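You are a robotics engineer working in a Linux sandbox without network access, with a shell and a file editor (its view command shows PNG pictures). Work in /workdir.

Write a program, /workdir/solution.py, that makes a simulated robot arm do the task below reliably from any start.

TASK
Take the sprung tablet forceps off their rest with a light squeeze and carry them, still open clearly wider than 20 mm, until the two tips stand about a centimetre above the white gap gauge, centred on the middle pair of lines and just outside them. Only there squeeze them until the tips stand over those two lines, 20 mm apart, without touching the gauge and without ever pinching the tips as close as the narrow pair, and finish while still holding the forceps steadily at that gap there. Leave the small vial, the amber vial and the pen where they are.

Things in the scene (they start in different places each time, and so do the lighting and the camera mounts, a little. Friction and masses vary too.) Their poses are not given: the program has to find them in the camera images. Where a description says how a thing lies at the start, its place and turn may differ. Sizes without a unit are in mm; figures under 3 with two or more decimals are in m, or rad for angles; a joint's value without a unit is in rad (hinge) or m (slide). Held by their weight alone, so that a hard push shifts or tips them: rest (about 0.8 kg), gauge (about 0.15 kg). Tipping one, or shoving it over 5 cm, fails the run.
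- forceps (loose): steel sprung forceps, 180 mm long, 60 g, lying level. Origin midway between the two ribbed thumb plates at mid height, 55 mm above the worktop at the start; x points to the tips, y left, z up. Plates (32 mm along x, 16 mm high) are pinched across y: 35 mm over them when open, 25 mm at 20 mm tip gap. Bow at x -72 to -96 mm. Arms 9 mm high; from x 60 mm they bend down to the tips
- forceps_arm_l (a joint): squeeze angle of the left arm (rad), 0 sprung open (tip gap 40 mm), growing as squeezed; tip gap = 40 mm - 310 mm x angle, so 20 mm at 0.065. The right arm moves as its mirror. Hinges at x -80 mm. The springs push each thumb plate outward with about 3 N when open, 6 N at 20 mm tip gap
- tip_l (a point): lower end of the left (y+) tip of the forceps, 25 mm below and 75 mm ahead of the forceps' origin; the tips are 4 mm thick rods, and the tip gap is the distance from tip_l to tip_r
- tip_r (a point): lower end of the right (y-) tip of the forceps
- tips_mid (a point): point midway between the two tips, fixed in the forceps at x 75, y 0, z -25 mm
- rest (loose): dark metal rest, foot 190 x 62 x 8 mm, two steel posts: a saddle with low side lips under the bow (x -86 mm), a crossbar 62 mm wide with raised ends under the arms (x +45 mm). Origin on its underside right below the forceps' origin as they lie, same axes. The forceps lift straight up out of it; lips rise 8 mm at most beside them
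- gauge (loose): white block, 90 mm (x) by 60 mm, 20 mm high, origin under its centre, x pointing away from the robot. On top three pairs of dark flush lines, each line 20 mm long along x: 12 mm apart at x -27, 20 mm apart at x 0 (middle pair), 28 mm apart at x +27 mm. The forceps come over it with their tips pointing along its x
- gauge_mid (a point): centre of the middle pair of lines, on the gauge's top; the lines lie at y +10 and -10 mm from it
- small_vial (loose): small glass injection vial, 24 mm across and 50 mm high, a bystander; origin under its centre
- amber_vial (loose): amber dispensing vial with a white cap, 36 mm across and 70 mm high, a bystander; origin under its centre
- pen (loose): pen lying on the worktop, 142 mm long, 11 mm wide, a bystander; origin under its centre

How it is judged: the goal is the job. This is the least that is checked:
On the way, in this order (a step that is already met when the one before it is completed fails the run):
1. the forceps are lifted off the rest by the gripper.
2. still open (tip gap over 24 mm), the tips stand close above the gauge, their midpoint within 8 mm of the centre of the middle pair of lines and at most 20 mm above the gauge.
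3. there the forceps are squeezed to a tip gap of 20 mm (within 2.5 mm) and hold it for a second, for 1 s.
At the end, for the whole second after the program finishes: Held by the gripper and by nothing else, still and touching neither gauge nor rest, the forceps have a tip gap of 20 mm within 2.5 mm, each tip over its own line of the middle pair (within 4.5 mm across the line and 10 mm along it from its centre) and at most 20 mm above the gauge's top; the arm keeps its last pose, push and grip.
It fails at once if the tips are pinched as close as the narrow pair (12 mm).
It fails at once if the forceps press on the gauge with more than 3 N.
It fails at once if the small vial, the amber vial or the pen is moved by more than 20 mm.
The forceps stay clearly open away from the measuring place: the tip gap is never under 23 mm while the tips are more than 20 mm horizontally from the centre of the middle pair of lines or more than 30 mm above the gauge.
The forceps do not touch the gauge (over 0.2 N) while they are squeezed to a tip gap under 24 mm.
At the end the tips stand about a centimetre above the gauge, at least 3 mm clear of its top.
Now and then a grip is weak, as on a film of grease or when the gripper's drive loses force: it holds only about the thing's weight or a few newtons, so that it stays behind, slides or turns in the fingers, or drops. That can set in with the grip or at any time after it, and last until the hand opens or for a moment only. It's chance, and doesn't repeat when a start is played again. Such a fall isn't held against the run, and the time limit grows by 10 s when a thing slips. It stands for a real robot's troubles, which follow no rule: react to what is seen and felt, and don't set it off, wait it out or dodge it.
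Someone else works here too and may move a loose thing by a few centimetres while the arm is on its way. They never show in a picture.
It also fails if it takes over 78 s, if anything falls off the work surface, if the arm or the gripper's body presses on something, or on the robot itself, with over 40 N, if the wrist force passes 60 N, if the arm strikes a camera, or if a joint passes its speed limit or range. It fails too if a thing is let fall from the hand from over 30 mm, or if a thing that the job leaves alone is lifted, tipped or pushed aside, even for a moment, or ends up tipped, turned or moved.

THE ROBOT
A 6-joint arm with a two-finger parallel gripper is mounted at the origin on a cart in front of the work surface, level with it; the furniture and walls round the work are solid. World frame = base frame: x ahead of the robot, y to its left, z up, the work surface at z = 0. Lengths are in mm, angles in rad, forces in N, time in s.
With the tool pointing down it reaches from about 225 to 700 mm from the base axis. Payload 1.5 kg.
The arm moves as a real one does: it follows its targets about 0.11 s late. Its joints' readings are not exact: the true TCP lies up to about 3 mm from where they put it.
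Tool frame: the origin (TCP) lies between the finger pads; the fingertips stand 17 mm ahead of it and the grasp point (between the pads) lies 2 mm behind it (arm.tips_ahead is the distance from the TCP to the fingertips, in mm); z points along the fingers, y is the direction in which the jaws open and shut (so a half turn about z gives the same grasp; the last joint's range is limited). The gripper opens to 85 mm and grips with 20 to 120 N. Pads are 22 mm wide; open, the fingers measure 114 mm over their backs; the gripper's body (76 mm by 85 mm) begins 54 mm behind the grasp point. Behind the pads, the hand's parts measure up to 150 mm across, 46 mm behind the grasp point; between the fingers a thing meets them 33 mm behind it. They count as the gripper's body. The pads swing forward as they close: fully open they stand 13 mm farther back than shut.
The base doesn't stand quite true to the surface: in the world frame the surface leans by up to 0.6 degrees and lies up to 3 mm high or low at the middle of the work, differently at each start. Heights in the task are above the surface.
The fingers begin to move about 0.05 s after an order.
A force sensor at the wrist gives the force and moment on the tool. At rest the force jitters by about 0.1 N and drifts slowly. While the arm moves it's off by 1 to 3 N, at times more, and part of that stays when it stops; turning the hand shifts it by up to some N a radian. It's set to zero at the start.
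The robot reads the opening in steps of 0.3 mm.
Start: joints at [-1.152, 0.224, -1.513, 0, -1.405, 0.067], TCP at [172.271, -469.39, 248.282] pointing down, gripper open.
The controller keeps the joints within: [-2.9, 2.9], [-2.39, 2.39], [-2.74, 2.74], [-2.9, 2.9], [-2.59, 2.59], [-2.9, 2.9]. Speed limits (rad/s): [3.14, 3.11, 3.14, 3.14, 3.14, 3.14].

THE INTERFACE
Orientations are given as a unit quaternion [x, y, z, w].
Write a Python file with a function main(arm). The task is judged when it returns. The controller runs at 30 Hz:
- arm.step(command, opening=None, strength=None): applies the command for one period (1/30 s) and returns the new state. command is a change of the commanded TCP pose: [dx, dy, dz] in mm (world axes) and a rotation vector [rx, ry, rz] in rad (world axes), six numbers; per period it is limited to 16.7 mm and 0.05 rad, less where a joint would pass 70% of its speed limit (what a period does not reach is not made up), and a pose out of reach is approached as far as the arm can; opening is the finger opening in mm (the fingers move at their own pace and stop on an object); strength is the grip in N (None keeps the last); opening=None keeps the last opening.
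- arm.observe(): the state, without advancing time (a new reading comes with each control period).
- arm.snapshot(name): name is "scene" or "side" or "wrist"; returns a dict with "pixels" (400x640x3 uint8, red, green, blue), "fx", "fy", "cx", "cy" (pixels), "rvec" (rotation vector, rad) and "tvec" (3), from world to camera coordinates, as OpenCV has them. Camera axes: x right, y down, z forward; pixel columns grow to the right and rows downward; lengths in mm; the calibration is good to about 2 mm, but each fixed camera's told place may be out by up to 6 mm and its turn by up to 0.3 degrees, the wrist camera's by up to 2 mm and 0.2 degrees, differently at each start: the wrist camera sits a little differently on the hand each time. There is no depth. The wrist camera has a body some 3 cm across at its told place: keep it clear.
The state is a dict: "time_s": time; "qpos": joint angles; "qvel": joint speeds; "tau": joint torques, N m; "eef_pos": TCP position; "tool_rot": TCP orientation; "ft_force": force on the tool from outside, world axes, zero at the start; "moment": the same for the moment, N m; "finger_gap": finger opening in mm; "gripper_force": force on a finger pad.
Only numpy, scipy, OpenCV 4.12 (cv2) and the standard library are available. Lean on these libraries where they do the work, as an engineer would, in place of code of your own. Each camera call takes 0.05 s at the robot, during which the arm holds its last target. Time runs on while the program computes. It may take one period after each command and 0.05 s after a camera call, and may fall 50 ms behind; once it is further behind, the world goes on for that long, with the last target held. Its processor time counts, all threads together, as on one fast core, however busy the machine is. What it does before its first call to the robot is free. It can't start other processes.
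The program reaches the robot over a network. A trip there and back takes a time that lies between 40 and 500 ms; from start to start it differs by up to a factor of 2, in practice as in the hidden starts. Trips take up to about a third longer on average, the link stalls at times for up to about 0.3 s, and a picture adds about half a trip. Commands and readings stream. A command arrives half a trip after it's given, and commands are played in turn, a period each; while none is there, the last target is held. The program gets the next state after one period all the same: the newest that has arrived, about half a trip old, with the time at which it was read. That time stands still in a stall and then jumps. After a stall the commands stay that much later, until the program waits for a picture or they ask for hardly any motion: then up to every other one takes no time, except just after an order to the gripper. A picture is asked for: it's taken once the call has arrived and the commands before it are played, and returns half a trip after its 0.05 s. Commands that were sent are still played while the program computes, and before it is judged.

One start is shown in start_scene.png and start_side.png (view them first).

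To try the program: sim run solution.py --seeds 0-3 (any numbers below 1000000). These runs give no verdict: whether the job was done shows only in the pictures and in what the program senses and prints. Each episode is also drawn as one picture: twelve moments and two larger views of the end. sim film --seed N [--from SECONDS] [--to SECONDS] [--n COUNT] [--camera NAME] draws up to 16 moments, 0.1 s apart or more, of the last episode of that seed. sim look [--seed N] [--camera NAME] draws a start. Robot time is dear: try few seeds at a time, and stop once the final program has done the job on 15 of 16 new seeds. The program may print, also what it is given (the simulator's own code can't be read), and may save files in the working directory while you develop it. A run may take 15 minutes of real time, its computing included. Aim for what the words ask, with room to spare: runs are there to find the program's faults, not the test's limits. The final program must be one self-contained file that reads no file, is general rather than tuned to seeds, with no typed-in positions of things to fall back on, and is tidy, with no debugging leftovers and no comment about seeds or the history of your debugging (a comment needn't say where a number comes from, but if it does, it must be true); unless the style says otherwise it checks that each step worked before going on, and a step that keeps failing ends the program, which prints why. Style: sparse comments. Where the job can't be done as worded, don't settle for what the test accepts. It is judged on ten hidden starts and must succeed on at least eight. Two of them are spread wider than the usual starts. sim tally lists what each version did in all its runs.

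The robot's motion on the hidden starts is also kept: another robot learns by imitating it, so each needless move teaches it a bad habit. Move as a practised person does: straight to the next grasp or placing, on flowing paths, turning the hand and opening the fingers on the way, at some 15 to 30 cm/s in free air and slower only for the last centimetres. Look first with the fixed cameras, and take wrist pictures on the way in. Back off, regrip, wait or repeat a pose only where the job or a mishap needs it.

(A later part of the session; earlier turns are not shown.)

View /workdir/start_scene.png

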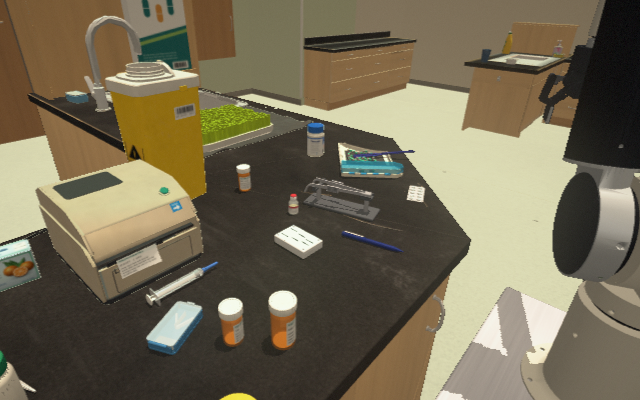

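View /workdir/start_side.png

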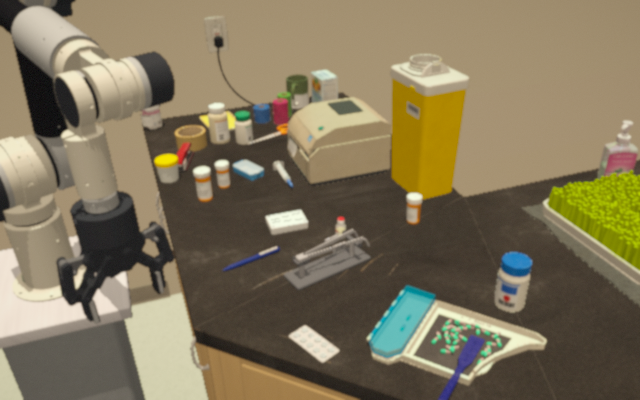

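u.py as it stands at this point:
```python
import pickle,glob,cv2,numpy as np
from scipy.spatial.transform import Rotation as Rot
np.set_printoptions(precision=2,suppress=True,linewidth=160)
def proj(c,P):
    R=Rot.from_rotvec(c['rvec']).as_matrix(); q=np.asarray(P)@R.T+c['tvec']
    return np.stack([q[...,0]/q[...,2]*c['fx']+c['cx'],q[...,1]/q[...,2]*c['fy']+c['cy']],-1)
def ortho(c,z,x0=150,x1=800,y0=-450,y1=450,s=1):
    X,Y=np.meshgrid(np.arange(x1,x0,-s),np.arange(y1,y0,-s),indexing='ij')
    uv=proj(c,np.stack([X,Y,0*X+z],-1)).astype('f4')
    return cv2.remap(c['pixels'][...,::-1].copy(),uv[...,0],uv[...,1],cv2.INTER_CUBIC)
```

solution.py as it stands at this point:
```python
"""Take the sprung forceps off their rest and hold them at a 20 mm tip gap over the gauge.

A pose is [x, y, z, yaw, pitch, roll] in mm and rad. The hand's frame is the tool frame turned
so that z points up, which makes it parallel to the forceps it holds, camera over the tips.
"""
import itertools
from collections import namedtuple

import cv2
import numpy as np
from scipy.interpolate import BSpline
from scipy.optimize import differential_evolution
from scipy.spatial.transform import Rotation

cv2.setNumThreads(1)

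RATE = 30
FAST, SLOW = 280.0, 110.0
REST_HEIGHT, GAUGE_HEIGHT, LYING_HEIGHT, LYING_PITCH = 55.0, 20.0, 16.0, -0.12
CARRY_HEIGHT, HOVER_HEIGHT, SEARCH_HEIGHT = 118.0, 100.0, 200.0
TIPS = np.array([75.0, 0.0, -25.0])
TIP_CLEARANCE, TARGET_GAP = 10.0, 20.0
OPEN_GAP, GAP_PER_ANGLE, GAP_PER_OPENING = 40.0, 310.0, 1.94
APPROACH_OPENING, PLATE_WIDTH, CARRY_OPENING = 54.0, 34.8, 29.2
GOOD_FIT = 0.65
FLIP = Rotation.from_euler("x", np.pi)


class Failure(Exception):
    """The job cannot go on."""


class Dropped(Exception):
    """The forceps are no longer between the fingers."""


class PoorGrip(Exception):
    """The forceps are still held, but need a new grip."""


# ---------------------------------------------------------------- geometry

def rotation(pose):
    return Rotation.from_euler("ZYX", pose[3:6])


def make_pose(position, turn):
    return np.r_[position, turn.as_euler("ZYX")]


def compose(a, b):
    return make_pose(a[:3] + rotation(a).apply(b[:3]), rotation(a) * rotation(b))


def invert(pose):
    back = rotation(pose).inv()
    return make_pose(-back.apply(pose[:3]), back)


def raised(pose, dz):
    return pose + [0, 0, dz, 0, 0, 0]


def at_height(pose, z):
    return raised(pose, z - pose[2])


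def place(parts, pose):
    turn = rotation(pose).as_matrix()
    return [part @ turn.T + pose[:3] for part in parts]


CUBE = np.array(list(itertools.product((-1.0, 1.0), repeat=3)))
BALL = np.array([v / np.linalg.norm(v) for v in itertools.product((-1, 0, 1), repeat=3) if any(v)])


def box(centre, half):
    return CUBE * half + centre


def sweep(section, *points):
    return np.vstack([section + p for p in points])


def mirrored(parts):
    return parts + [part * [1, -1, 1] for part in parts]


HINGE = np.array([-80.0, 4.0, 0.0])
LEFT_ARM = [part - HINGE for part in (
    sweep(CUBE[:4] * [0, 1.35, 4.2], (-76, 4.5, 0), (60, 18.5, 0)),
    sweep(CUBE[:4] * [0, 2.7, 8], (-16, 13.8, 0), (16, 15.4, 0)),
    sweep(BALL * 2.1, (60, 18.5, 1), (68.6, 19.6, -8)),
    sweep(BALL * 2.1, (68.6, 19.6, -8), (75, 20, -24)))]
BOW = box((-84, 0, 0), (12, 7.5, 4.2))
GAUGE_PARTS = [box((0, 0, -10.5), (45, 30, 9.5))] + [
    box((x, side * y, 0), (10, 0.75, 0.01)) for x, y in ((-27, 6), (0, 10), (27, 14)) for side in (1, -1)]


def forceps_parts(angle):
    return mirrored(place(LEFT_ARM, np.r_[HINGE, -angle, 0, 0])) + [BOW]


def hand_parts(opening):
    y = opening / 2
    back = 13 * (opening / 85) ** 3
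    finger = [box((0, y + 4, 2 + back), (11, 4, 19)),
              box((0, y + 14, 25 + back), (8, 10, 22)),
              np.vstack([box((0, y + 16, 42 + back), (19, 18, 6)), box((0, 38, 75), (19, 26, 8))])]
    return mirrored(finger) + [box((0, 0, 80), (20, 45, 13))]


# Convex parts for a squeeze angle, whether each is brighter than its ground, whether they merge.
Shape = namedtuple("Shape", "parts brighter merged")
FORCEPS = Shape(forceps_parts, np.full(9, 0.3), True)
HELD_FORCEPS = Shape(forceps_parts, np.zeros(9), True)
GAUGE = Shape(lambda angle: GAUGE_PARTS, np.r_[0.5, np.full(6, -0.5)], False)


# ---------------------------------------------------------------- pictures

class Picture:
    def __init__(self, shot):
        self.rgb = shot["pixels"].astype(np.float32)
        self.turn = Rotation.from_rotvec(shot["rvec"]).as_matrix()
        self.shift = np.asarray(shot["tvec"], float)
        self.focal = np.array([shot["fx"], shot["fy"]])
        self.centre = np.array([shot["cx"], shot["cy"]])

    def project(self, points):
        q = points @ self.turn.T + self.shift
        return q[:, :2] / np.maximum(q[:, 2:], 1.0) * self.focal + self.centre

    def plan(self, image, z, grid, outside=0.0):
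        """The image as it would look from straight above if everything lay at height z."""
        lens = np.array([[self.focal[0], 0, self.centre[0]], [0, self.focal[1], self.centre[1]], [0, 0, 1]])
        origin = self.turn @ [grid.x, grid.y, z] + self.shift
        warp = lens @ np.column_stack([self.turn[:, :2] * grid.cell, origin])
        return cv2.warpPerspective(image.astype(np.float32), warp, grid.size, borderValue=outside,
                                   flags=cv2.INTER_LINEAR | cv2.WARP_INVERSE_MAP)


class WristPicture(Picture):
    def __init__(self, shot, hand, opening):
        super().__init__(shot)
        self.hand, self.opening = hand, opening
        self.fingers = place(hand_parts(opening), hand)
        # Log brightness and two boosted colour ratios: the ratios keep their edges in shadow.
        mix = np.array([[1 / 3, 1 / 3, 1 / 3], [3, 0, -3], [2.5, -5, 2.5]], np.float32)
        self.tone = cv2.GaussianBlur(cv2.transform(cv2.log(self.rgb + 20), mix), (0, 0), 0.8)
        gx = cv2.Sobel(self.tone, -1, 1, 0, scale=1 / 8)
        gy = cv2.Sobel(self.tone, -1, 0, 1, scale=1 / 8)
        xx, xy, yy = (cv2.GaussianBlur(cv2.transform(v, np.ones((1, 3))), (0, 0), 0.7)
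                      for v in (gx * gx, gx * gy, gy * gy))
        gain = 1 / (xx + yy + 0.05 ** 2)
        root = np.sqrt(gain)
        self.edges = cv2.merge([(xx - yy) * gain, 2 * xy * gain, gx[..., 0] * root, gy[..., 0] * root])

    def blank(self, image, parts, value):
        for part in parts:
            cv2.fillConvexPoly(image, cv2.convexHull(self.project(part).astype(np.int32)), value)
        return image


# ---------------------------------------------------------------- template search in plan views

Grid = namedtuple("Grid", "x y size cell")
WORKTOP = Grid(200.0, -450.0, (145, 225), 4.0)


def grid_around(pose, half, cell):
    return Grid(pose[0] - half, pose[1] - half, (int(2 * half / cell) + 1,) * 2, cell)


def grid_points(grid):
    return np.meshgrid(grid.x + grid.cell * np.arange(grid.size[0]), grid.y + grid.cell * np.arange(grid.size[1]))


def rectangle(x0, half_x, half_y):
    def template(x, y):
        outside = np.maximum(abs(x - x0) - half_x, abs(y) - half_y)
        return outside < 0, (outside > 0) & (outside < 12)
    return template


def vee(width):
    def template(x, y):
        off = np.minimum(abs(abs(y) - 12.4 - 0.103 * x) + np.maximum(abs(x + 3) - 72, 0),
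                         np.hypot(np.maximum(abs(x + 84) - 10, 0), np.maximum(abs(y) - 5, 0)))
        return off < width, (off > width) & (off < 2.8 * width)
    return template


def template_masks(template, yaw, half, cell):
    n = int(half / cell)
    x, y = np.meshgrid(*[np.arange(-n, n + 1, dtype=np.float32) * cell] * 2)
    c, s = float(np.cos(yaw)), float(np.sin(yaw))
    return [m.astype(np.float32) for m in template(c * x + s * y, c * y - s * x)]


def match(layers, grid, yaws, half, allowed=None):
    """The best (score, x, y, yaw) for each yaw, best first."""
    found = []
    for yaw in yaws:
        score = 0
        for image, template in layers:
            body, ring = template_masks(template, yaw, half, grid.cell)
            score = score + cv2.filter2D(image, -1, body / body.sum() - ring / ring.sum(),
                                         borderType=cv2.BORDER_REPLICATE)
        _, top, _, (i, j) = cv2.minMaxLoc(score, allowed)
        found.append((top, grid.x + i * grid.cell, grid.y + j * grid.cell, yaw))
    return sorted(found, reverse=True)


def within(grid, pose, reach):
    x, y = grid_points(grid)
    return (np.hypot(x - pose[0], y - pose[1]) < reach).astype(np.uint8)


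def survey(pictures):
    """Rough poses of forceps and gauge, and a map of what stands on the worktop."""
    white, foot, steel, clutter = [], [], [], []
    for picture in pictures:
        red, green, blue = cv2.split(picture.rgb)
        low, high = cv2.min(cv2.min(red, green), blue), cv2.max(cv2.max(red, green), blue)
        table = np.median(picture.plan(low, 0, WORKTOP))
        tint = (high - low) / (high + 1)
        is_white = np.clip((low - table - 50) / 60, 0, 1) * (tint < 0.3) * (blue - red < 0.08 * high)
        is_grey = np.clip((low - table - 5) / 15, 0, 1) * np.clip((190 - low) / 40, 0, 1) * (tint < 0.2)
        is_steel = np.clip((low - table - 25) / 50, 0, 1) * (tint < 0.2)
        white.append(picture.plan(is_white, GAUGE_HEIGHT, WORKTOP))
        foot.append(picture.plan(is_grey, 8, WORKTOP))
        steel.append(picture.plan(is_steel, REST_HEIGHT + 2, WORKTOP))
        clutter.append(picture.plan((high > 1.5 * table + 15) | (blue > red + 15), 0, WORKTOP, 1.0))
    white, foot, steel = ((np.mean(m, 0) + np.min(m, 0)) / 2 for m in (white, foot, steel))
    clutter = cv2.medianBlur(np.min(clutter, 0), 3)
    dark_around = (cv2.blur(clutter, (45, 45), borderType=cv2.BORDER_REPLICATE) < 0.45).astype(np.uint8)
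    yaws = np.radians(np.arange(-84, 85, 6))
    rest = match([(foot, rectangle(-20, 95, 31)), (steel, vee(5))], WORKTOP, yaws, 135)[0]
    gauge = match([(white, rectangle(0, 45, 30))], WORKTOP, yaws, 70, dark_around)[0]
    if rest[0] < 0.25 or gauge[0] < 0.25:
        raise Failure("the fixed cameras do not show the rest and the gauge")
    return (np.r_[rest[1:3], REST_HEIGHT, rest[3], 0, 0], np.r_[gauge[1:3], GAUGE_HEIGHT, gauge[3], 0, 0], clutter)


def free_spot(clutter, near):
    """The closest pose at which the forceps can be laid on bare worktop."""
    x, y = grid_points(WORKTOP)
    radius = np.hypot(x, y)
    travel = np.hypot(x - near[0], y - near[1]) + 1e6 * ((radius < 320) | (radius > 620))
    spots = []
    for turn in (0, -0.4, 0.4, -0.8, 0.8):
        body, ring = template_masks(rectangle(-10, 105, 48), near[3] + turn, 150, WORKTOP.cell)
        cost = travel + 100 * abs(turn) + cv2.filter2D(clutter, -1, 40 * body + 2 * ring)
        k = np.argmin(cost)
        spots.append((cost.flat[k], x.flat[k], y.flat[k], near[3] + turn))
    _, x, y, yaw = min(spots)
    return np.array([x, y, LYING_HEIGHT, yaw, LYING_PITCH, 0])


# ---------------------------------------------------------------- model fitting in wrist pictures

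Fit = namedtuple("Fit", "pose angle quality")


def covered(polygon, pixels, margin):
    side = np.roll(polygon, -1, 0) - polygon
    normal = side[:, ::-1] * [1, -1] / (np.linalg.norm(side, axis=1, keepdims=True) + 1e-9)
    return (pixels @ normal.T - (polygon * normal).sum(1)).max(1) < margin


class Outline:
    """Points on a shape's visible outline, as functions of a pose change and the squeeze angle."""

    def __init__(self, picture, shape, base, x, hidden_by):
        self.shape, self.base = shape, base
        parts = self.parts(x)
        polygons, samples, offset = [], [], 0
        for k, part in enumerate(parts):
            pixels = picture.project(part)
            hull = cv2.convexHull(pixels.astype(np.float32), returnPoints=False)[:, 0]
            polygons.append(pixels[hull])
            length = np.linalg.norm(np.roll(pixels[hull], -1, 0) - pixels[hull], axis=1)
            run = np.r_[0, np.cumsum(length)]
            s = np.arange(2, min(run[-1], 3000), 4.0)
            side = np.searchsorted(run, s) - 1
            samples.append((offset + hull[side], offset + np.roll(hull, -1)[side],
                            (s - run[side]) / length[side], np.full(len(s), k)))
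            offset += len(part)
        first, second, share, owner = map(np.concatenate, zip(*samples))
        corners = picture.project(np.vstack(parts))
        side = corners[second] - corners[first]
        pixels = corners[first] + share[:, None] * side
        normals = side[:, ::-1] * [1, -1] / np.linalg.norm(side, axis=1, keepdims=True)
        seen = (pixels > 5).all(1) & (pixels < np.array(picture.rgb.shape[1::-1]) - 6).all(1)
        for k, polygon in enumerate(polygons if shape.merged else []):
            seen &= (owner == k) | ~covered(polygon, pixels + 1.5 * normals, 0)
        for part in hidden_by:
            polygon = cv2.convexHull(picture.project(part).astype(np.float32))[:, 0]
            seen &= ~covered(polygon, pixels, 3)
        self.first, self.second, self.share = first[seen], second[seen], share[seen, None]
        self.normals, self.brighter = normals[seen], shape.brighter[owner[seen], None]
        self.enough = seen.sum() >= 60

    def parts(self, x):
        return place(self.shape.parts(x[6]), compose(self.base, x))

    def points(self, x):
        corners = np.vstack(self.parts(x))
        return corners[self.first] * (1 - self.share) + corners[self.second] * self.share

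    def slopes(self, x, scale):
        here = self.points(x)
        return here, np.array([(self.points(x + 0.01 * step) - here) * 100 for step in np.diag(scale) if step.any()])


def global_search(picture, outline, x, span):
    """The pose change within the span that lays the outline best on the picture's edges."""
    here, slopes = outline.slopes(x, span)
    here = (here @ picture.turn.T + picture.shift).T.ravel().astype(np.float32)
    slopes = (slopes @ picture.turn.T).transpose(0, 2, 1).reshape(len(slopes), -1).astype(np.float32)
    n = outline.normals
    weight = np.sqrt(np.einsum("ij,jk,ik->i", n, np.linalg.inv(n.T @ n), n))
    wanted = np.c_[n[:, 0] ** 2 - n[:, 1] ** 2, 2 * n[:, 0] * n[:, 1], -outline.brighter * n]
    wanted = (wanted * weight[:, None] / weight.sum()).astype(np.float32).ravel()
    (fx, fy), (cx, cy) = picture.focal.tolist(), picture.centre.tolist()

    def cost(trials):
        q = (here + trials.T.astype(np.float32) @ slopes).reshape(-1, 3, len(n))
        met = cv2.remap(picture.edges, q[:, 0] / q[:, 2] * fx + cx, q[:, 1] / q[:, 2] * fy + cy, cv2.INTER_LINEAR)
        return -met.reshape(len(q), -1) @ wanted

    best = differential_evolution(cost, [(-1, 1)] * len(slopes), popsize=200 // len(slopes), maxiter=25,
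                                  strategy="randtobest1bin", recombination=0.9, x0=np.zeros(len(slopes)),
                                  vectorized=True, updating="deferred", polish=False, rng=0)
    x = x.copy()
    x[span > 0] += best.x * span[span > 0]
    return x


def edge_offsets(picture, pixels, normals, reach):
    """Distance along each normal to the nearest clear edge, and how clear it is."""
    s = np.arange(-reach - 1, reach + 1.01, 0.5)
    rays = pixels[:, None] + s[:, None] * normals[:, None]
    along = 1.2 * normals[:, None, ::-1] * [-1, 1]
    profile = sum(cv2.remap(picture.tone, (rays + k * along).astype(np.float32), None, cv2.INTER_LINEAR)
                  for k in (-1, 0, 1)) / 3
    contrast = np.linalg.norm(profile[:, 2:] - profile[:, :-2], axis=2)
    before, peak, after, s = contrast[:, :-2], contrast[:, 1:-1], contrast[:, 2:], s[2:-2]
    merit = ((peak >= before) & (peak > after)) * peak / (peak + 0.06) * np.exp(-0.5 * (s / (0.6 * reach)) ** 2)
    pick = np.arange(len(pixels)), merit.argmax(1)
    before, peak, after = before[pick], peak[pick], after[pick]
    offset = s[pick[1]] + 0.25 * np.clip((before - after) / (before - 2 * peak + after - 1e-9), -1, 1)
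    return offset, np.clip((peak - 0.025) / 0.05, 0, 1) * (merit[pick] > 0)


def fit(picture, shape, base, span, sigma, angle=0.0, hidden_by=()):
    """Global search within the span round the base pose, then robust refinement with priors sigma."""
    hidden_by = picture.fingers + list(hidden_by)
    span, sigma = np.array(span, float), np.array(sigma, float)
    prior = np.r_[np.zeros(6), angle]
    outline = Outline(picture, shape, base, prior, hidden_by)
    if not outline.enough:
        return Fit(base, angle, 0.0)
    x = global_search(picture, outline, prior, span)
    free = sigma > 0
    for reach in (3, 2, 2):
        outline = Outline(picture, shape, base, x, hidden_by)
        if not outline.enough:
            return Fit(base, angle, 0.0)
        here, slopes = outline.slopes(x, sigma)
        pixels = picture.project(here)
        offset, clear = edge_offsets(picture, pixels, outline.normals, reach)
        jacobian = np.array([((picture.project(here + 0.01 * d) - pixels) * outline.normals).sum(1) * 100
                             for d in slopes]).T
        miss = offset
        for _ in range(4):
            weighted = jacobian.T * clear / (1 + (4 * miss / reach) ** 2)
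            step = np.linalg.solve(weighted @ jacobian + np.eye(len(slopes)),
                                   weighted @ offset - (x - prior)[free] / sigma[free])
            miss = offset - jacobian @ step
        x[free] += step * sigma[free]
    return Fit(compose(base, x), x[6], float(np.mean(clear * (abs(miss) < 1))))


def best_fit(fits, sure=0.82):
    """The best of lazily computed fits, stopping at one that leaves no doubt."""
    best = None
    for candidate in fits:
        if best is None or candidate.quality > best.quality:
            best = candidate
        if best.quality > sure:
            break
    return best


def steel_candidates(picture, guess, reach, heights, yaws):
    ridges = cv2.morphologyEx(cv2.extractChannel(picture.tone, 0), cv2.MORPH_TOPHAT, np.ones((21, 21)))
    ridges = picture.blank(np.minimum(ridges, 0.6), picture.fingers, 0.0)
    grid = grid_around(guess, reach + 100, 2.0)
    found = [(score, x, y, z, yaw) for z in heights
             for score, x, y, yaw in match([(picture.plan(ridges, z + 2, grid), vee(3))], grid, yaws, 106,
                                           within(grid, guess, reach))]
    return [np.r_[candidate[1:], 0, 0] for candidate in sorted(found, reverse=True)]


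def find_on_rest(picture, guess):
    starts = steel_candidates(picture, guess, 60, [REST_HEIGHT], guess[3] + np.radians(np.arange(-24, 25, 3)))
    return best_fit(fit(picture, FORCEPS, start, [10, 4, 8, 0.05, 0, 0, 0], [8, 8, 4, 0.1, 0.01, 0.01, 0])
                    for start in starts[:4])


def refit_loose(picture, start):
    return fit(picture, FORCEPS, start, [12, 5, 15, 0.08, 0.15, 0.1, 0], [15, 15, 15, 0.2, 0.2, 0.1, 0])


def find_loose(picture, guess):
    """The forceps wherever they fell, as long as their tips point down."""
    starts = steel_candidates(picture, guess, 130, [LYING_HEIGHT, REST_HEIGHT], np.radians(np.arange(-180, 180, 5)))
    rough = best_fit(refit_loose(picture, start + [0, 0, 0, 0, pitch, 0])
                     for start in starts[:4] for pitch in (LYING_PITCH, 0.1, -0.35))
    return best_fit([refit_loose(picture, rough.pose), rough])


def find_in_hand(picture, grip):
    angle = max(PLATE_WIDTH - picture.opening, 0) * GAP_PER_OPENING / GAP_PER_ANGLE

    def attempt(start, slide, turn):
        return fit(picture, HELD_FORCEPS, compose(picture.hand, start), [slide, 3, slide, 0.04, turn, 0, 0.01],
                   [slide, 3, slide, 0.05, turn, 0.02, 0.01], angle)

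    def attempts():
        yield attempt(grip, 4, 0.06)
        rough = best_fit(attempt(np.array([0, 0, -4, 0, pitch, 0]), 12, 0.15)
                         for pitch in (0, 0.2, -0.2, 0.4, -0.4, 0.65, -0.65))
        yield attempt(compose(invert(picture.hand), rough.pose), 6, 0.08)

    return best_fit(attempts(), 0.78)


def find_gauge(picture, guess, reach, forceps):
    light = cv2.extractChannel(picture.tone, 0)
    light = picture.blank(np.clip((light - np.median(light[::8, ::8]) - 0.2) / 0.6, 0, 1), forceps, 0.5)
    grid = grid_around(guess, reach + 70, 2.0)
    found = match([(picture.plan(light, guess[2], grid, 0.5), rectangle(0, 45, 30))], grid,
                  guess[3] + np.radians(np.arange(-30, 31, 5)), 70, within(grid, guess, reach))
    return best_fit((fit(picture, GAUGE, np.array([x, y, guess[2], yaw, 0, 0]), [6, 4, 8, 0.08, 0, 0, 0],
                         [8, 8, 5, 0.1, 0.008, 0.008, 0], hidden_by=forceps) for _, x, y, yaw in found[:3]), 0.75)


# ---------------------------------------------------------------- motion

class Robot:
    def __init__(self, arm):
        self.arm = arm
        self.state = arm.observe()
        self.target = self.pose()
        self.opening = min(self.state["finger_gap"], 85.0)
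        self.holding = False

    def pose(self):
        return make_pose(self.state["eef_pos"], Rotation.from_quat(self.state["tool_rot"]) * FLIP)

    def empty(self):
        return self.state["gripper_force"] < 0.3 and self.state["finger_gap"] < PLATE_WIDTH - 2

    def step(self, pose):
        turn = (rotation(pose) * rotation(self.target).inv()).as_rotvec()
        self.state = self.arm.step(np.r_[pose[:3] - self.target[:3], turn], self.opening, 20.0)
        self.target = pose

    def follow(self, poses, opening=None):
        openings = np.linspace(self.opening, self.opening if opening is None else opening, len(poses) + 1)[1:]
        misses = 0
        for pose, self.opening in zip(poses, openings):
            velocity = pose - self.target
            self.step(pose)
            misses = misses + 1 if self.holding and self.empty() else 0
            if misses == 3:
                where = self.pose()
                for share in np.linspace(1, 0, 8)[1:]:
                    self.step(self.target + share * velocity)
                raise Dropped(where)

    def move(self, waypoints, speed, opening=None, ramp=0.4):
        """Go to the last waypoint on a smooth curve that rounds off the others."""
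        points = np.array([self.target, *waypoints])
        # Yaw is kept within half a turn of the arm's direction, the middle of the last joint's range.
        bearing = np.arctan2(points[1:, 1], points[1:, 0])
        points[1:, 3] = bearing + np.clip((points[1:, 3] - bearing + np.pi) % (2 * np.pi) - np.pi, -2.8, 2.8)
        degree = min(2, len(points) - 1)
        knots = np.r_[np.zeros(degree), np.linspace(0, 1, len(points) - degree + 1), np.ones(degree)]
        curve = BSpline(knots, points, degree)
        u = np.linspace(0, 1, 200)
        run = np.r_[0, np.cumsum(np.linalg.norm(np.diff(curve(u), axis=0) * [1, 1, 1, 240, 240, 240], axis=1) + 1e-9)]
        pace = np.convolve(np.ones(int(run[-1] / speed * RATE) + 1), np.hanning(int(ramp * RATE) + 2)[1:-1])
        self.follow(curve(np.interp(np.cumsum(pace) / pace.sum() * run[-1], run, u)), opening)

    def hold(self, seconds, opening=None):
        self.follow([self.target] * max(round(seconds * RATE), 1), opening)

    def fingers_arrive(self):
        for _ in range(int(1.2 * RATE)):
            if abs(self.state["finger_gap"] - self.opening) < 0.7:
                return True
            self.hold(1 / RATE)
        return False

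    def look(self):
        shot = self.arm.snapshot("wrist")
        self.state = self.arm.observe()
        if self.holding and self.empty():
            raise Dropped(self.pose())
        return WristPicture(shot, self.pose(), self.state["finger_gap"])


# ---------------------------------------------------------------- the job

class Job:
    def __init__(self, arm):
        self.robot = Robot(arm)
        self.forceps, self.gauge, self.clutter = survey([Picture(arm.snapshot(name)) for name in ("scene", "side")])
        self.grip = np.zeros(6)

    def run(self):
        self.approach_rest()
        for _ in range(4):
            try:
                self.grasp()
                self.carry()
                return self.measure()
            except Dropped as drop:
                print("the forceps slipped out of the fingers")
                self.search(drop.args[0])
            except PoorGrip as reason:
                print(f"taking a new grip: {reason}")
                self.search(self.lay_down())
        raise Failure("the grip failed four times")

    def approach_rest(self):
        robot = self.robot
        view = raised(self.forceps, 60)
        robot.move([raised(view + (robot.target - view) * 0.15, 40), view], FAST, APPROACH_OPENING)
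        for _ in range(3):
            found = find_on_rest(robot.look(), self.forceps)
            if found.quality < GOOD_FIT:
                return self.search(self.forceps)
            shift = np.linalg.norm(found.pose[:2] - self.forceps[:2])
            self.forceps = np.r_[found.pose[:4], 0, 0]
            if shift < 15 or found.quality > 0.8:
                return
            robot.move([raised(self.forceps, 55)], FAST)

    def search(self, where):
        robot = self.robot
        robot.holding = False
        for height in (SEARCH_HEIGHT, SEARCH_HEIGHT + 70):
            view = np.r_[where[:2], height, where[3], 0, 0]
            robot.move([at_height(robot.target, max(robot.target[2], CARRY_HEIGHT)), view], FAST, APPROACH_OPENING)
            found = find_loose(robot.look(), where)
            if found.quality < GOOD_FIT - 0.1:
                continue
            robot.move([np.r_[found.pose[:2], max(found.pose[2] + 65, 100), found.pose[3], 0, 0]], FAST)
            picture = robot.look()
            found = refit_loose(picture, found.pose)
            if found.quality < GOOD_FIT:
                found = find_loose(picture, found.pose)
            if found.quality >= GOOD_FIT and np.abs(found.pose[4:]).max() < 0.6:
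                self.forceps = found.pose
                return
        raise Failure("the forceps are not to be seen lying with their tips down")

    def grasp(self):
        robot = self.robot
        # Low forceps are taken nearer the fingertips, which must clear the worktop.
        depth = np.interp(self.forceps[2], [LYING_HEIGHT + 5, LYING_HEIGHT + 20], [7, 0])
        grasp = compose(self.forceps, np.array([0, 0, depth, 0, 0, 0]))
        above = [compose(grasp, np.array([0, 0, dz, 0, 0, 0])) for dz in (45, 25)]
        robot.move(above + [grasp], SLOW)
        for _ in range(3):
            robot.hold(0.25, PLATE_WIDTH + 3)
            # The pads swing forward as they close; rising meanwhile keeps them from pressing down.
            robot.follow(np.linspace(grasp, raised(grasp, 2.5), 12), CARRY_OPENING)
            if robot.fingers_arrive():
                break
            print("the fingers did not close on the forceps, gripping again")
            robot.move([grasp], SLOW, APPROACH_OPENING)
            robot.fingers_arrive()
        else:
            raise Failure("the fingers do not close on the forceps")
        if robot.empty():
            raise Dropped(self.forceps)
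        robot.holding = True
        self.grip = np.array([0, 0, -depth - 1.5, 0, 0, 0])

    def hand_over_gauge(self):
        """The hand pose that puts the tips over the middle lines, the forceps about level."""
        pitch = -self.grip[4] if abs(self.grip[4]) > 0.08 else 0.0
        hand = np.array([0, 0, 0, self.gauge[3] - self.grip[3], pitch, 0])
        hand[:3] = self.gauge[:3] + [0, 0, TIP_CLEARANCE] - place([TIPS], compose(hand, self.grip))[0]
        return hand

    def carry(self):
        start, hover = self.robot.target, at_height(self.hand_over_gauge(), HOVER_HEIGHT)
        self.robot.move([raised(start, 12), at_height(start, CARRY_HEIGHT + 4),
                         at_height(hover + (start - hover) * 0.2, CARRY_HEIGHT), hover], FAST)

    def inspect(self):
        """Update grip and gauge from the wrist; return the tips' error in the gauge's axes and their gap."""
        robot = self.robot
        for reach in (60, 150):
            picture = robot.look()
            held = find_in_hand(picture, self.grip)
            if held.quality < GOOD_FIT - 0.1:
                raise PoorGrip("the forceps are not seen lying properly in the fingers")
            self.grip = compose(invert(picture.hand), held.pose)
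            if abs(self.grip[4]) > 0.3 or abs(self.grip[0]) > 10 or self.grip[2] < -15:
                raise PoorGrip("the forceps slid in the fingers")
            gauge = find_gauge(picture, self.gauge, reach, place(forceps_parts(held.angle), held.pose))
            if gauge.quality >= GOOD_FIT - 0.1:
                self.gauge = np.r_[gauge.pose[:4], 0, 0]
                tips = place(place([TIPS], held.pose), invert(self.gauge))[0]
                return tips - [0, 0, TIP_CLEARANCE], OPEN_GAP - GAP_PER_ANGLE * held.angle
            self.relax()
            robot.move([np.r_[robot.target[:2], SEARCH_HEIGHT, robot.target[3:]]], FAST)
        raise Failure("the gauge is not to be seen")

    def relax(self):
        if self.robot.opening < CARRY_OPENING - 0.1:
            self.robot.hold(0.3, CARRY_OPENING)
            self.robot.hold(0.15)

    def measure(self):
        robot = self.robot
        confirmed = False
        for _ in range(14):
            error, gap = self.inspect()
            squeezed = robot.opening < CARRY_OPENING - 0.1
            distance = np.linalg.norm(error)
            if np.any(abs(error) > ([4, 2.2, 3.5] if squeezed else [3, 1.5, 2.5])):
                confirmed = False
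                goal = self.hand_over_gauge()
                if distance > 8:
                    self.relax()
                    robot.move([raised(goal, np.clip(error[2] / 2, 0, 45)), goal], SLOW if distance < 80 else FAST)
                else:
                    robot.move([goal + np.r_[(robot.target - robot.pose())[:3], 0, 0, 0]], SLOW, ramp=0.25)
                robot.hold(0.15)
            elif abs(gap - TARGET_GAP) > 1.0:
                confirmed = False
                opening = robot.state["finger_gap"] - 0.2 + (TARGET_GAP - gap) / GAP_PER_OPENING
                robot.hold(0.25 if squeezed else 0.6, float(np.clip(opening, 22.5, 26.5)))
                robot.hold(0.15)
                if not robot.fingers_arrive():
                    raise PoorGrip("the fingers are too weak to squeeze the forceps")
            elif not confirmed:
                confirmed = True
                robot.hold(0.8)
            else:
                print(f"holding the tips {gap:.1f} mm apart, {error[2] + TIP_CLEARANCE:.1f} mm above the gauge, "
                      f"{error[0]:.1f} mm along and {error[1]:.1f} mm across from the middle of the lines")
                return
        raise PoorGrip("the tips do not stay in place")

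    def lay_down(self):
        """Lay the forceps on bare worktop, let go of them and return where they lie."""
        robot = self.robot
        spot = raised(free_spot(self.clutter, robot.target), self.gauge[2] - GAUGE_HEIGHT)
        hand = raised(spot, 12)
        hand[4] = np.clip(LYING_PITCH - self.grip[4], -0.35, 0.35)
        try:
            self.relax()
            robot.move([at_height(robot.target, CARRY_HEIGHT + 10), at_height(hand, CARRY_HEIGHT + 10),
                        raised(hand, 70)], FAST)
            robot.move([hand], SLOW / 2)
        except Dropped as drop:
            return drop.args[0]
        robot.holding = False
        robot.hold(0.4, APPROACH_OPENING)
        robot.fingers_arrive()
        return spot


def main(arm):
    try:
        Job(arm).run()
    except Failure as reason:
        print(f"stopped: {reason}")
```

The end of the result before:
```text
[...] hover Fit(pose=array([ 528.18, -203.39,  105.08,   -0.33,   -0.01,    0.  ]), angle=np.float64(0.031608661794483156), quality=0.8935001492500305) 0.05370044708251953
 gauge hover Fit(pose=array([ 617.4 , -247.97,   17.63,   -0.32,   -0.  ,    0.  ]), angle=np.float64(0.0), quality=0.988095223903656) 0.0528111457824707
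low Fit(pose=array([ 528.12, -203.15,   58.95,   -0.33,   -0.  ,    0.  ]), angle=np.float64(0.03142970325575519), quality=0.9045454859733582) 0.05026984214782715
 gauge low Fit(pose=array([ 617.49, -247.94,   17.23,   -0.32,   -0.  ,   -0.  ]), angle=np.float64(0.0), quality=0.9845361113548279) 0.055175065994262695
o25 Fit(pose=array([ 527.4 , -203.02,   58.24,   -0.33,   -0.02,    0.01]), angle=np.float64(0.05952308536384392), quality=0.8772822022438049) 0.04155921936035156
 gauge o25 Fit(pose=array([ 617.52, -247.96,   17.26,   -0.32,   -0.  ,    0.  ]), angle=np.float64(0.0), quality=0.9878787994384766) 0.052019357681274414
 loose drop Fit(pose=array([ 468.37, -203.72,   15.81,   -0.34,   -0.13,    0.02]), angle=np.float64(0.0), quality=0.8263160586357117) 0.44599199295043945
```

```bash
cd /workdir; cat > t4.py <<'E'
from u import *;import solution as S,time
def W(c,s): return S.WristPicture(c,S.make_pose(s['eef_pos'],Rot.from_quat(s['tool_rot'])*S.FLIP),s['finger_gap'])
def sh(parts,b): return S.Shape(lambda a:parts,np.array(b),False)
for k in ('q456','q556','r632'):
    g,f,log=pickle.load(open(f'd/{k}.pkl','rb'))[:3]
    for tag,n,c,s in log:
        if n!='wrist' or not(tag in('hover','low','gauge') or (k=='q556' and tag[0] in 'zt')):continue
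        p=W(c,s);fp=[]
        if k[0]=='r': r=S.find_in_hand(p,np.zeros(6));fp=S.place(S.forceps_parts(r.angle),r.pose)
        r=S.find_gauge(p,np.array([g[1],g[2],20,g[3],0,0]),60,fp);o=[r.pose[2]]
        for s_ in (sh(S.GAUGE_PARTS[1:],[-.5]*6),sh(S.GAUGE_PARTS[:1],[.5]),sh([S.box((0,0,-11),(44.7,29.7,9))],[.5])):
            q=S.fit(p,s_,r.pose,[.1,.1,.1,0,0,0,0],[8,8,10,.1,.008,.008,0],hidden_by=fp);o.append(q.pose[2] if q.quality else np.nan)
        print(k,tag,np.array(o),r.pose[:2])
        if tag=='low' or tag=='gauge' and k=='q556':
            im=cv2.resize(c['pixels'][...,::-1],None,fx=6,fy=6,interpolation=cv2.INTER_NEAREST)
            ol=S.Outline(p,S.GAUGE,r.pose,np.zeros(7),fp)
            for u in p.project(ol.points(np.zeros(7))): cv2.circle(im,tuple(int(v) for v in (u+.5)*6),2,(0,0,255),-1)
            cv2.imwrite(f'm{tag}.png',im[:1050,1250:2250])
cv2.imwrite('m.png',np.hstack([cv2.imread('mlow.png'),cv2.imread('mgauge.png')]))
E
python3 t4.py
```

View /workdir/m.png

```text
q456 gauge [17.8  19.87 17.6  20.46] [570.97 114.45]
q556 z190 [18.04 21.93 17.25 21.72] [ 600.74 -146.98]
q556 z130 [17.99 21.73 17.39 21.41] [ 600.73 -147.32]
q556 z95 [17.98 21.83 17.53 21.21] [ 600.68 -147.57]
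q556 turn [15.9  21.13 15.61 20.56] [ 601.7  -150.64]
q556 turn2 [18.8  nan  nan  nan] [ 601.58 -146.45]
q556 gauge [19.82 21.81 19.68 22.59] [ 602.21 -145.76]
r632 hover [17.63 18.44 17.57 20.75] [ 617.4  -247.97]
r632 low [17.23 18.39 17.2  19.91] [ 617.49 -247.94]
```

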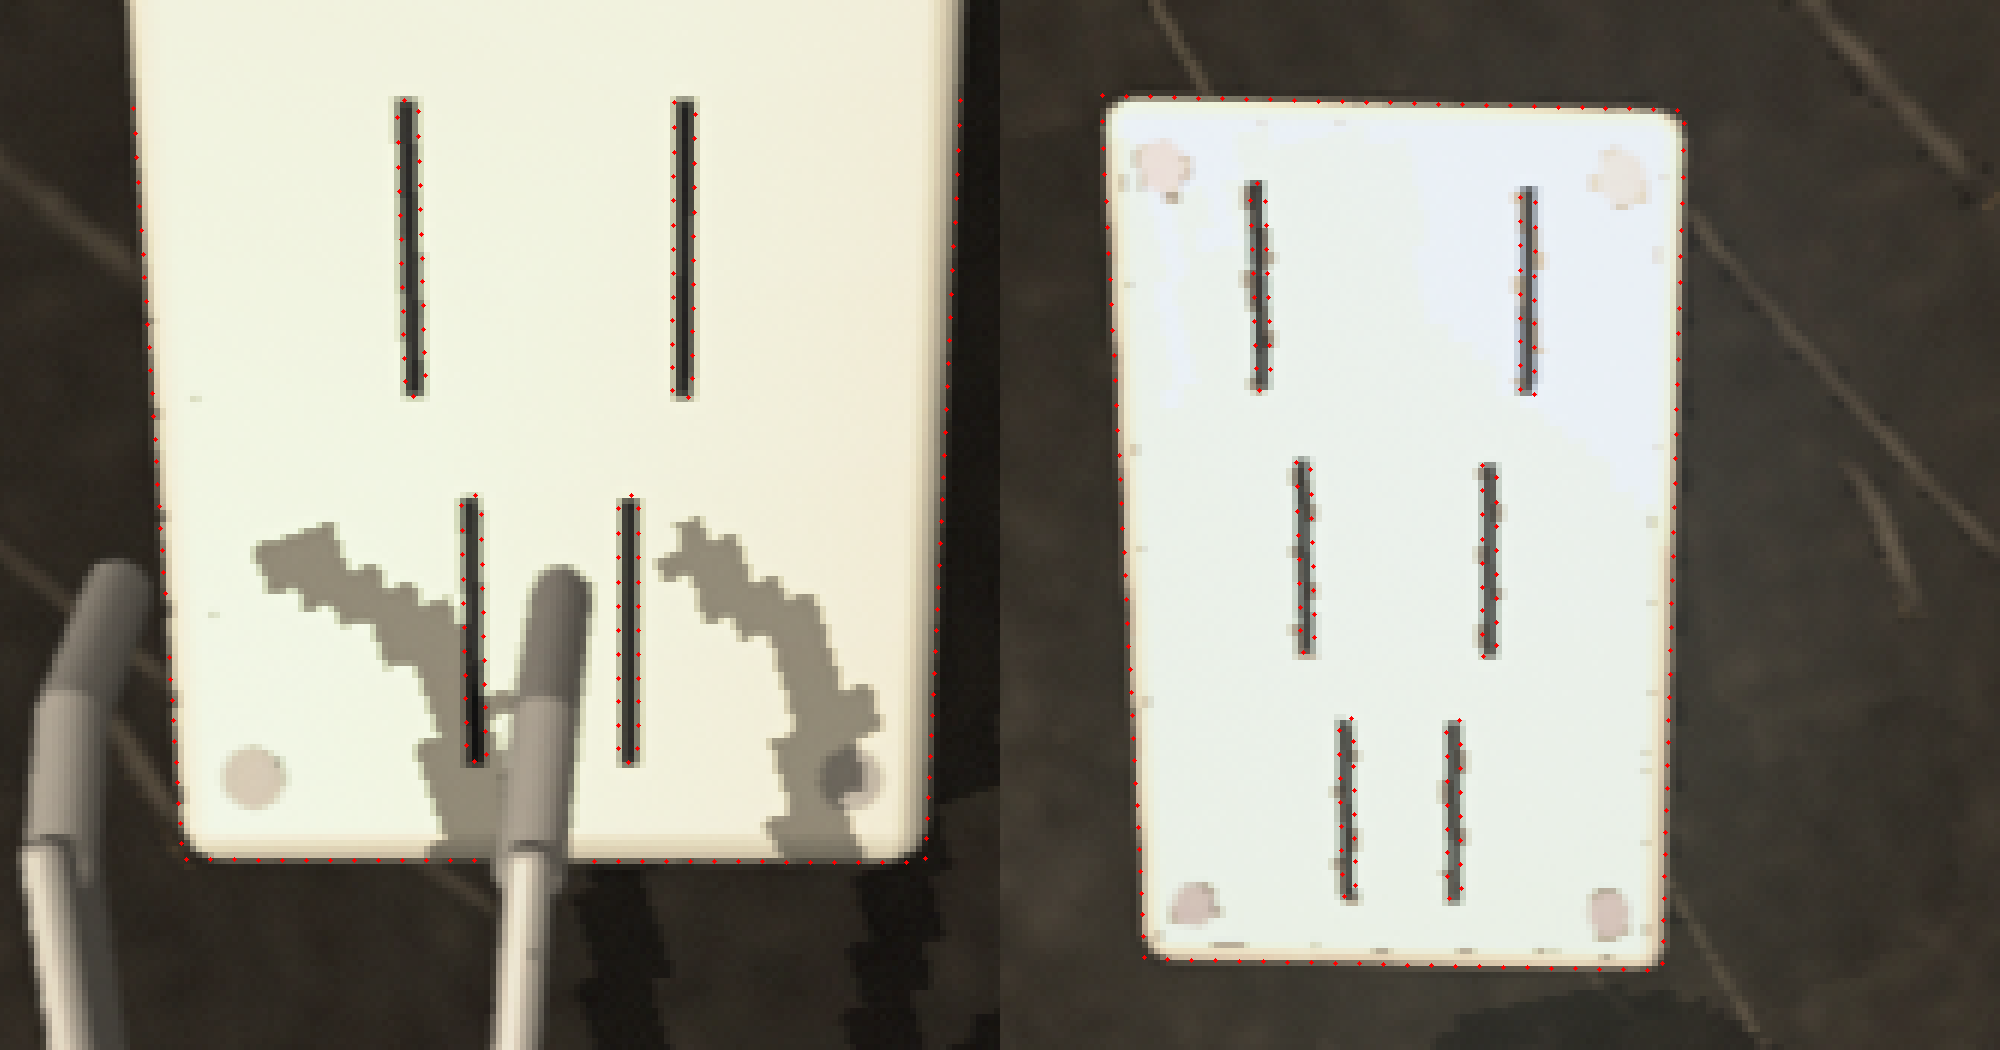

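```bash
cd /workdir; sed -i 's/box((0, 0, -10.5), (45, 30, 9.5))/box((0, 0, -10), (45, 30, 7))/' solution.py; python3 t4.py; cat > go.sh <<'E'
cat solution.py rec_tail.py > dev.py; sim run dev.py --seeds $1
E
sh go.sh 0-3
```

```text
q456 gauge [19.97 19.96 19.9  20.52] [570.92 114.13]
q556 z190 [22.32 21.92 22.8  21.7 ] [ 601.27 -145.89]
q556 z130 [22.8  21.63 23.29 21.43] [ 601.56 -145.82]
q556 z95 [22.84 21.78 23.37 21.18] [ 601.67 -145.8 ]
q556 turn [24.01 22.47 27.39 21.03] [ 601.74 -144.17]
q556 turn2 [22. nan nan nan] [ 600.85 -145.98]
q556 gauge [21.69 21.81 21.65 22.56] [ 602.2  -145.86]
r632 hover [19.32 18.48 19.56 20.74] [ 617.32 -247.98]
r632 low [19.07 18.41 19.17 19.86] [ 617.41 -247.95]
seed 0: ran (16.05 s, 1.42 s of it while the program computed)
  peaks (forces smoothed over 0.04 s; joint_speed as a share of its limit): {'wrist_N': 9.39, 'joint_speed': 0.27}
  printed:
    survey [604.  82.] -18 [ 492. -146.] 6
      4.0 find_on_rest  q0.81 [604.9  87.2  60. ] [-20.7  -0.3   0.3] 
      8.0 find_in_hand  q0.86 [ 0.9  1.5 -0.7] [-1.  -0.3  0.2] gap 29.5 fg 29.4 F 4.3
      8.0 find_gauge    q0.98 [ 496.3 -145.7   24.6] [8.9 0.  0.2] 
      9.3 find_in_hand  q0.87 [-0.9 -0.8 -1.8] [-0.7 -0.5  0.3] gap 29.6 fg 29.4 F 4.3
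      9.3 find_gauge    q0.98 [ 496.7 -145.8   24.5] [8.9 0.1 0.2] 
     10.0 find_in_hand  q0.88 [-1.4 -1.5 -1.9] [-0.8 -0.7  0.4] gap 29.6 fg 29.4 F 4.3
     10.0 find_gauge    q0.98 [ 496.7 -145.8   24.5] [8.9 0.1 0.3] 
     10.8 find_in_hand  q0.87 [-1.2 -0.7 -2. ] [-0.8 -0.7  0.3] gap 29.6 fg 29.4 F 4.3
     10.8 find_gauge    q0.98 [ 496.6 -145.8   24.4] [8.9 0.1 0.3] 
     11.5 find_in_hand  q0.86 [-0.5 -0.1 -1.7] [-0.7 -0.7  0.3] gap 29.5 fg 29.4 F 4.3
     11.5 find_gauge    q0.99 [ 496.6 -145.8   24.4] [8.9 0.1 0.3] 
     12.3 find_in_hand  q0.87 [-0.9 -0.7 -2.2] [-0.8 -0.5  0.3] gap 29.6 fg 29.4 F 4.3
     12.3 find_gauge    q0.99 [ 496.7 -145.8   24.5] [8.9 0.1 0.2] 
     13.4 find_in_hand  q0.89 [-1.1 -1.  -1.7] [-0.9 -1.3  0.2] gap 20.0 fg 24.4 F 7.1
     13.4 find_gauge    q0.99 [ 496.7 -145.8   24.5] [8.9 0.1 0.3] 
     14.6 find_in_hand  q0.89 [-1.  -1.1 -1.6] [-1.  -1.4  0.2] gap 20.0 fg 24.4 F 7.1
     14.6 find_gauge    q0.99 [ 496.7 -145.8   24.5] [8.9 0.1 0.3] 
    holding the tips 20.0 mm apart, 11.0 mm above the gauge, -1.7 mm along and -2.2 mm across from the middle of the lines
    log 604_82_492
seed 1: ran (15.27 s, 1.3 s of it while the program computed)
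  peaks (forces smoothed over 0.04 s; joint_speed as a share of its limit): {'wrist_N': 11.26, 'joint_speed': 0.34}
  printed:
    survey [ 456. -118.] 36 [468. 126.] -6
      3.6 find_on_rest  q0.76 [ 461.1 -130.2   56.4] [26.6 -0.1  0.6] 
      7.8 find_in_hand  q0.89 [ 0.9 -1.7  0.4] [ 0.6 -0.5  0.4] gap 29.8 fg 29.4 F 4.3
      7.8 find_gauge    q0.99 [467.  127.2  21.4] [-4.   0.1  0.1] 
      9.1 find_in_hand  q0.86 [-0.4  1.1 -1.1] [ 0.1 -0.9  0.4] gap 29.6 fg 29.4 F 4.3
      9.1 find_gauge    q0.99 [467.2 127.1  21.6] [-3.9  0.3  0.1] 
      9.9 find_in_hand  q0.87 [-0.8  1.8 -1.1] [ 0.2 -1.   0.4] gap 29.6 fg 29.4 F 4.3
      9.9 find_gauge    q0.99 [467.1 127.1  21.5] [-4.   0.3  0.1] 
     10.7 find_in_hand  q0.88 [-0.3  1.2 -1.3] [ 0.1 -1.   0.6] gap 29.6 fg 29.4 F 4.3
     10.7 find_gauge    q0.99 [467.2 127.1  21.6] [-3.9  0.4  0.2] 
     11.4 find_in_hand  q0.90 [-0.3  0.9 -1. ] [ 0.  -1.1  0.6] gap 29.5 fg 29.4 F 4.3
     11.4 find_gauge    q0.99 [467.2 127.2  21.6] [-4.   0.3  0.2] 
     12.6 find_in_hand  q0.84 [-1.   1.2 -1.6] [ 0.  -1.7  0.9] gap 20.1 fg 24.4 F 7.2
     12.6 find_gauge    q0.99 [467.2 127.1  21.6] [-4.   0.4  0.1] 
     13.8 find_in_hand  q0.84 [-1.1  1.2 -1.7] [ 0.  -1.7  1. ] gap 20.1 fg 24.4 F 7.2
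     13.8 find_gauge    q0.99 [467.2 127.1  21.6] [-4.   0.4  0.1] 
    holding the tips 20.1 mm apart, 11.3 mm above the gauge, 0.4 mm along and 0.6 mm across from the middle of the lines
    log 456_-118_468
seed 2: ran (33.08 s, 3.04 s of it while the program computed)
  peaks (forces smoothed over 0.04 s; joint_speed as a share of its limit): {'wrist_N': 11.79, 'joint_speed': 0.39}; upsets: ['gauge was moved 19 mm at 7.3 s']
  printed:
    survey [632. 102.] 0 [ 604. -230.] -18
      4.0 find_on_rest  q0.90 [632.1  94.3  56.5] [2.5 0.  0.2] 
      8.0 find_in_hand  q0.88 [-0.4  1.6  0.2] [-0.6 -0.7  0.3] gap 29.7 fg 29.4 F 4.3
      8.0 find_gauge    q0.99 [ 617.3 -248.2   19.5] [-18.3  -0.    0.2] 
      9.3 find_in_hand  q0.92 [-1.2 -0.4 -2.1] [-0.7 -0.7  0.4] gap 29.6 fg 29.4 F 4.3
      9.3 find_gauge    q0.99 [ 617.7 -247.8   19.2] [-18.3   0.    0.3] 
     10.1 find_in_hand  q0.92 [-1.3 -1.3 -2.2] [-0.8 -0.9  0.4] gap 29.6 fg 29.4 F 4.3
     10.1 find_gauge    q0.99 [ 617.7 -247.8   19.1] [-18.3   0.    0.3] 
     10.8 find_in_hand  q0.90 [-1.3 -0.5 -2.5] [-0.8 -1.   0.4] gap 29.6 fg 29.4 F 4.3
     10.8 find_gauge    q0.99 [ 617.7 -247.8   19.2] [-18.2   0.1   0.2] 
     11.6 find_in_hand  q0.92 [-1.8  0.6 -2.5] [-0.7 -1.   0.4] gap 29.5 fg 29.4 F 4.3
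     11.6 find_gauge    q0.99 [ 617.6 -247.8   19.2] [-18.2   0.1   0.2] 
     12.3 find_in_hand  q0.93 [-1.  -0.4 -1.6] [-0.8 -1.   0.5] gap 29.7 fg 29.4 F 4.3
     12.3 find_gauge    q0.99 [ 617.7 -247.8   19.2] [-18.3   0.    0.3] 
     13.0 find_in_hand  q0.92 [-1.1 -1.4 -1.6] [-0.8 -0.9  0.5] gap 29.6 fg 29.4 F 4.3
     13.0 find_gauge    q0.99 [ 617.7 -247.8   19.2] [-18.3   0.1   0.3] 
     13.7 find_in_hand  q0.90 [-1.4 -0.5 -2.6] [-0.8 -0.8  0.4] gap 29.6 fg 29.4 F 4.3
     13.7 find_gauge    q0.99 [ 617.6 -247.8   19.1] [-18.2   0.    0.3] 
     14.4 find_in_hand  q0.89 [-1.6  0.5 -3.1] [-0.7 -0.7  0.4] gap 29.6 fg 29.4 F 4.3
     14.4 find_gauge    q0.99 [ 617.7 -247.8   19.2] [-18.2   0.1   0.2] 
     15.1 find_in_hand  q0.92 [-1.1 -0.4 -2.2] [-0.8 -0.8  0.5] gap 29.7 fg 29.4 F 4.3
     15.1 find_gauge    q0.99 [ 617.7 -247.8   19.1] [-18.2   0.1   0.3] 
     15.9 find_in_hand  q0.93 [-0.4 -1.3 -1.2] [-0.8 -0.8  0.5] gap 29.7 fg 29.4 F 4.3
     15.9 find_gauge    q0.99 [ 617.6 -247.8   19.1] [-18.3  -0.    0.4] 
     16.6 find_in_hand  q0.91 [-1.3 -0.5 -2.2] [-0.7 -0.8  0.4] gap 29.6 fg 29.4 F 4.3
     16.6 find_gauge    q0.99 [ 617.7 -247.9   19.2] [-18.2   0.1   0.3] 
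     17.4 find_in_hand  q0.89 [-2.3  0.5 -3.6] [-0.8 -1.2  0.5] gap 29.5 fg 29.4 F 4.3
     17.4 find_gauge    q0.99 [ 617.7 -247.8   19.2] [-18.2   0.1   0.2] 
     18.1 find_in_hand  q0.91 [-1.2 -0.3 -2.3] [-0.9 -1.2  0.6] gap 29.6 fg 29.4 F 4.3
     18.1 find_gauge    q0.99 [ 617.7 -247.8   19.2] [-18.3   0.    0.3] 
    taking a new grip: the tips do not stay in place
     23.1 find_loose    q0.93 [ 454.6 -190.5   16.5] [-17.6  -8.    2.4] 
     28.2 find_in_hand  q0.89 [-1.9  0.1 -7.5] [-0.7 -0.2  0.2] gap 29.7 fg 29.4 F 4.3
     28.2 find_gauge    q0.99 [ 617.6 -247.9   19.2] [-18.2   0.    0.1] 
     29.4 find_in_hand  q0.90 [-0.7 -0.5 -9.1] [-0.7  0.2 -0.2] gap 29.7 fg 29.4 F 4.3
     29.4 find_gauge    q0.98 [ 617.6 -247.8   19.2] [-18.2   0.    0.2] 
     30.4 find_in_hand  q0.91 [-1.4 -0.6 -9.8] [-0.9 -1.1 -0.1] gap 20.0 fg 24.4 F 7.2
     30.4 find_gauge    q0.99 [ 617.7 -247.8   19.2] [-18.2   0.1   0.2] 
     31.6 find_in_hand  q0.91 [-1.5 -0.6 -9.8] [-1.  -1.3 -0. ] gap 19.9 fg 24.4 F 7.2
     31.6 find_gauge    q0.99 [ 617.7 -247.8   19.2] [-18.2   0.    0.2] 
    holding the tips 19.9 mm apart, 9.3 mm above the gauge, 1.0 mm along and -1.1 mm across from the middle of the lines
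    log 632_102_604
seed 3: ran (14.97 s, 1.37 s of it while the program computed)
  peaks (forces smoothed over 0.04 s; joint_speed as a share of its limit): {'wrist_N': 10.2, 'joint_speed': 0.2}; upsets: ['gauge was moved 25 mm at 5.4 s']
  printed:
    survey [ 456. -210.] -6 [584.  94.] -12
      2.8 find_on_rest  q0.86 [ 456.9 -217.8   53.8] [-6.6 -0.2  0.4] 
      6.6 find_in_hand  q0.89 [-1.4 -3.9 -2.3] [-0.8 -1.5  0.4] gap 29.5 fg 29.4 F 4.2
      6.6 find_gauge    q0.97 [571.1 114.1  19.8] [-14.   -0.    0.6] 
      7.9 find_in_hand  q0.84 [-1.2 -0.3 -2.9] [-0.8 -1.6  0.3] gap 29.5 fg 29.4 F 4.2
      7.9 find_gauge    q0.98 [571.  113.9  19.8] [-14.   -0.1   0.4] 
      8.6 find_in_hand  q0.83 [-1.8  0.2 -3.8] [-0.8 -1.6  0.3] gap 29.4 fg 29.4 F 4.2
      8.6 find_gauge    q0.99 [571.1 113.8  19.8] [-14.   -0.    0.3] 
      9.3 find_in_hand  q0.86 [-0.9  0.  -3. ] [-0.9 -2.1  0.5] gap 29.4 fg 29.4 F 4.2
      9.3 find_gauge    q0.98 [571.1 113.8  19.9] [-14.   -0.1   0.4] 
      9.9 find_in_hand  q0.86 [-0.8 -0.6 -2.7] [-0.9 -1.9  0.4] gap 29.4 fg 29.4 F 4.2
      9.9 find_gauge    q0.98 [571.1 113.9  19.9] [-14.   -0.    0.4] 
     10.7 find_in_hand  q0.83 [-0.9  0.  -2.5] [-1.  -2.6  0.4] gap 29.3 fg 29.4 F 4.2
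     10.7 find_gauge    q0.98 [571.  113.9  19.8] [-14.   -0.1   0.4] 
     11.4 find_in_hand  q0.87 [-1.6  0.4 -2.8] [-1.  -2.6  0.4] gap 29.3 fg 29.4 F 4.2
     11.4 find_gauge    q0.99 [571.  113.8  19.8] [-14.   -0.1   0.4] 
     12.4 find_in_hand  q0.86 [-1.6 -0.4 -3.2] [-1.1 -2.8  0.4] gap 20.4 fg 24.6 F 6.9
     12.4 find_gauge    q0.98 [571.1 113.8  19.8] [-14.   -0.1   0.3] 
     13.5 find_in_hand  q0.87 [-1.8 -0.3 -3.5] [-1.1 -2.7  0.4] gap 20.4 fg 24.6 F 6.9
     13.5 find_gauge    q0.98 [571.1 113.8  19.8] [-14.   -0.1   0.3] 
    holding the tips 20.4 mm apart, 7.3 mm above the gauge, -1.9 mm along and -1.2 mm across from the middle of the lines
    log 456_-210_584
seed 0 drawn, picture: /workdir/pics/film_12_0.png
seed 1 drawn, picture: /workdir/pics/film_12_1.png
seed 2 drawn, picture: /workdir/pics/film_12_2.png
seed 3 drawn, picture: /workdir/pics/film_12_3.png
4 run
```

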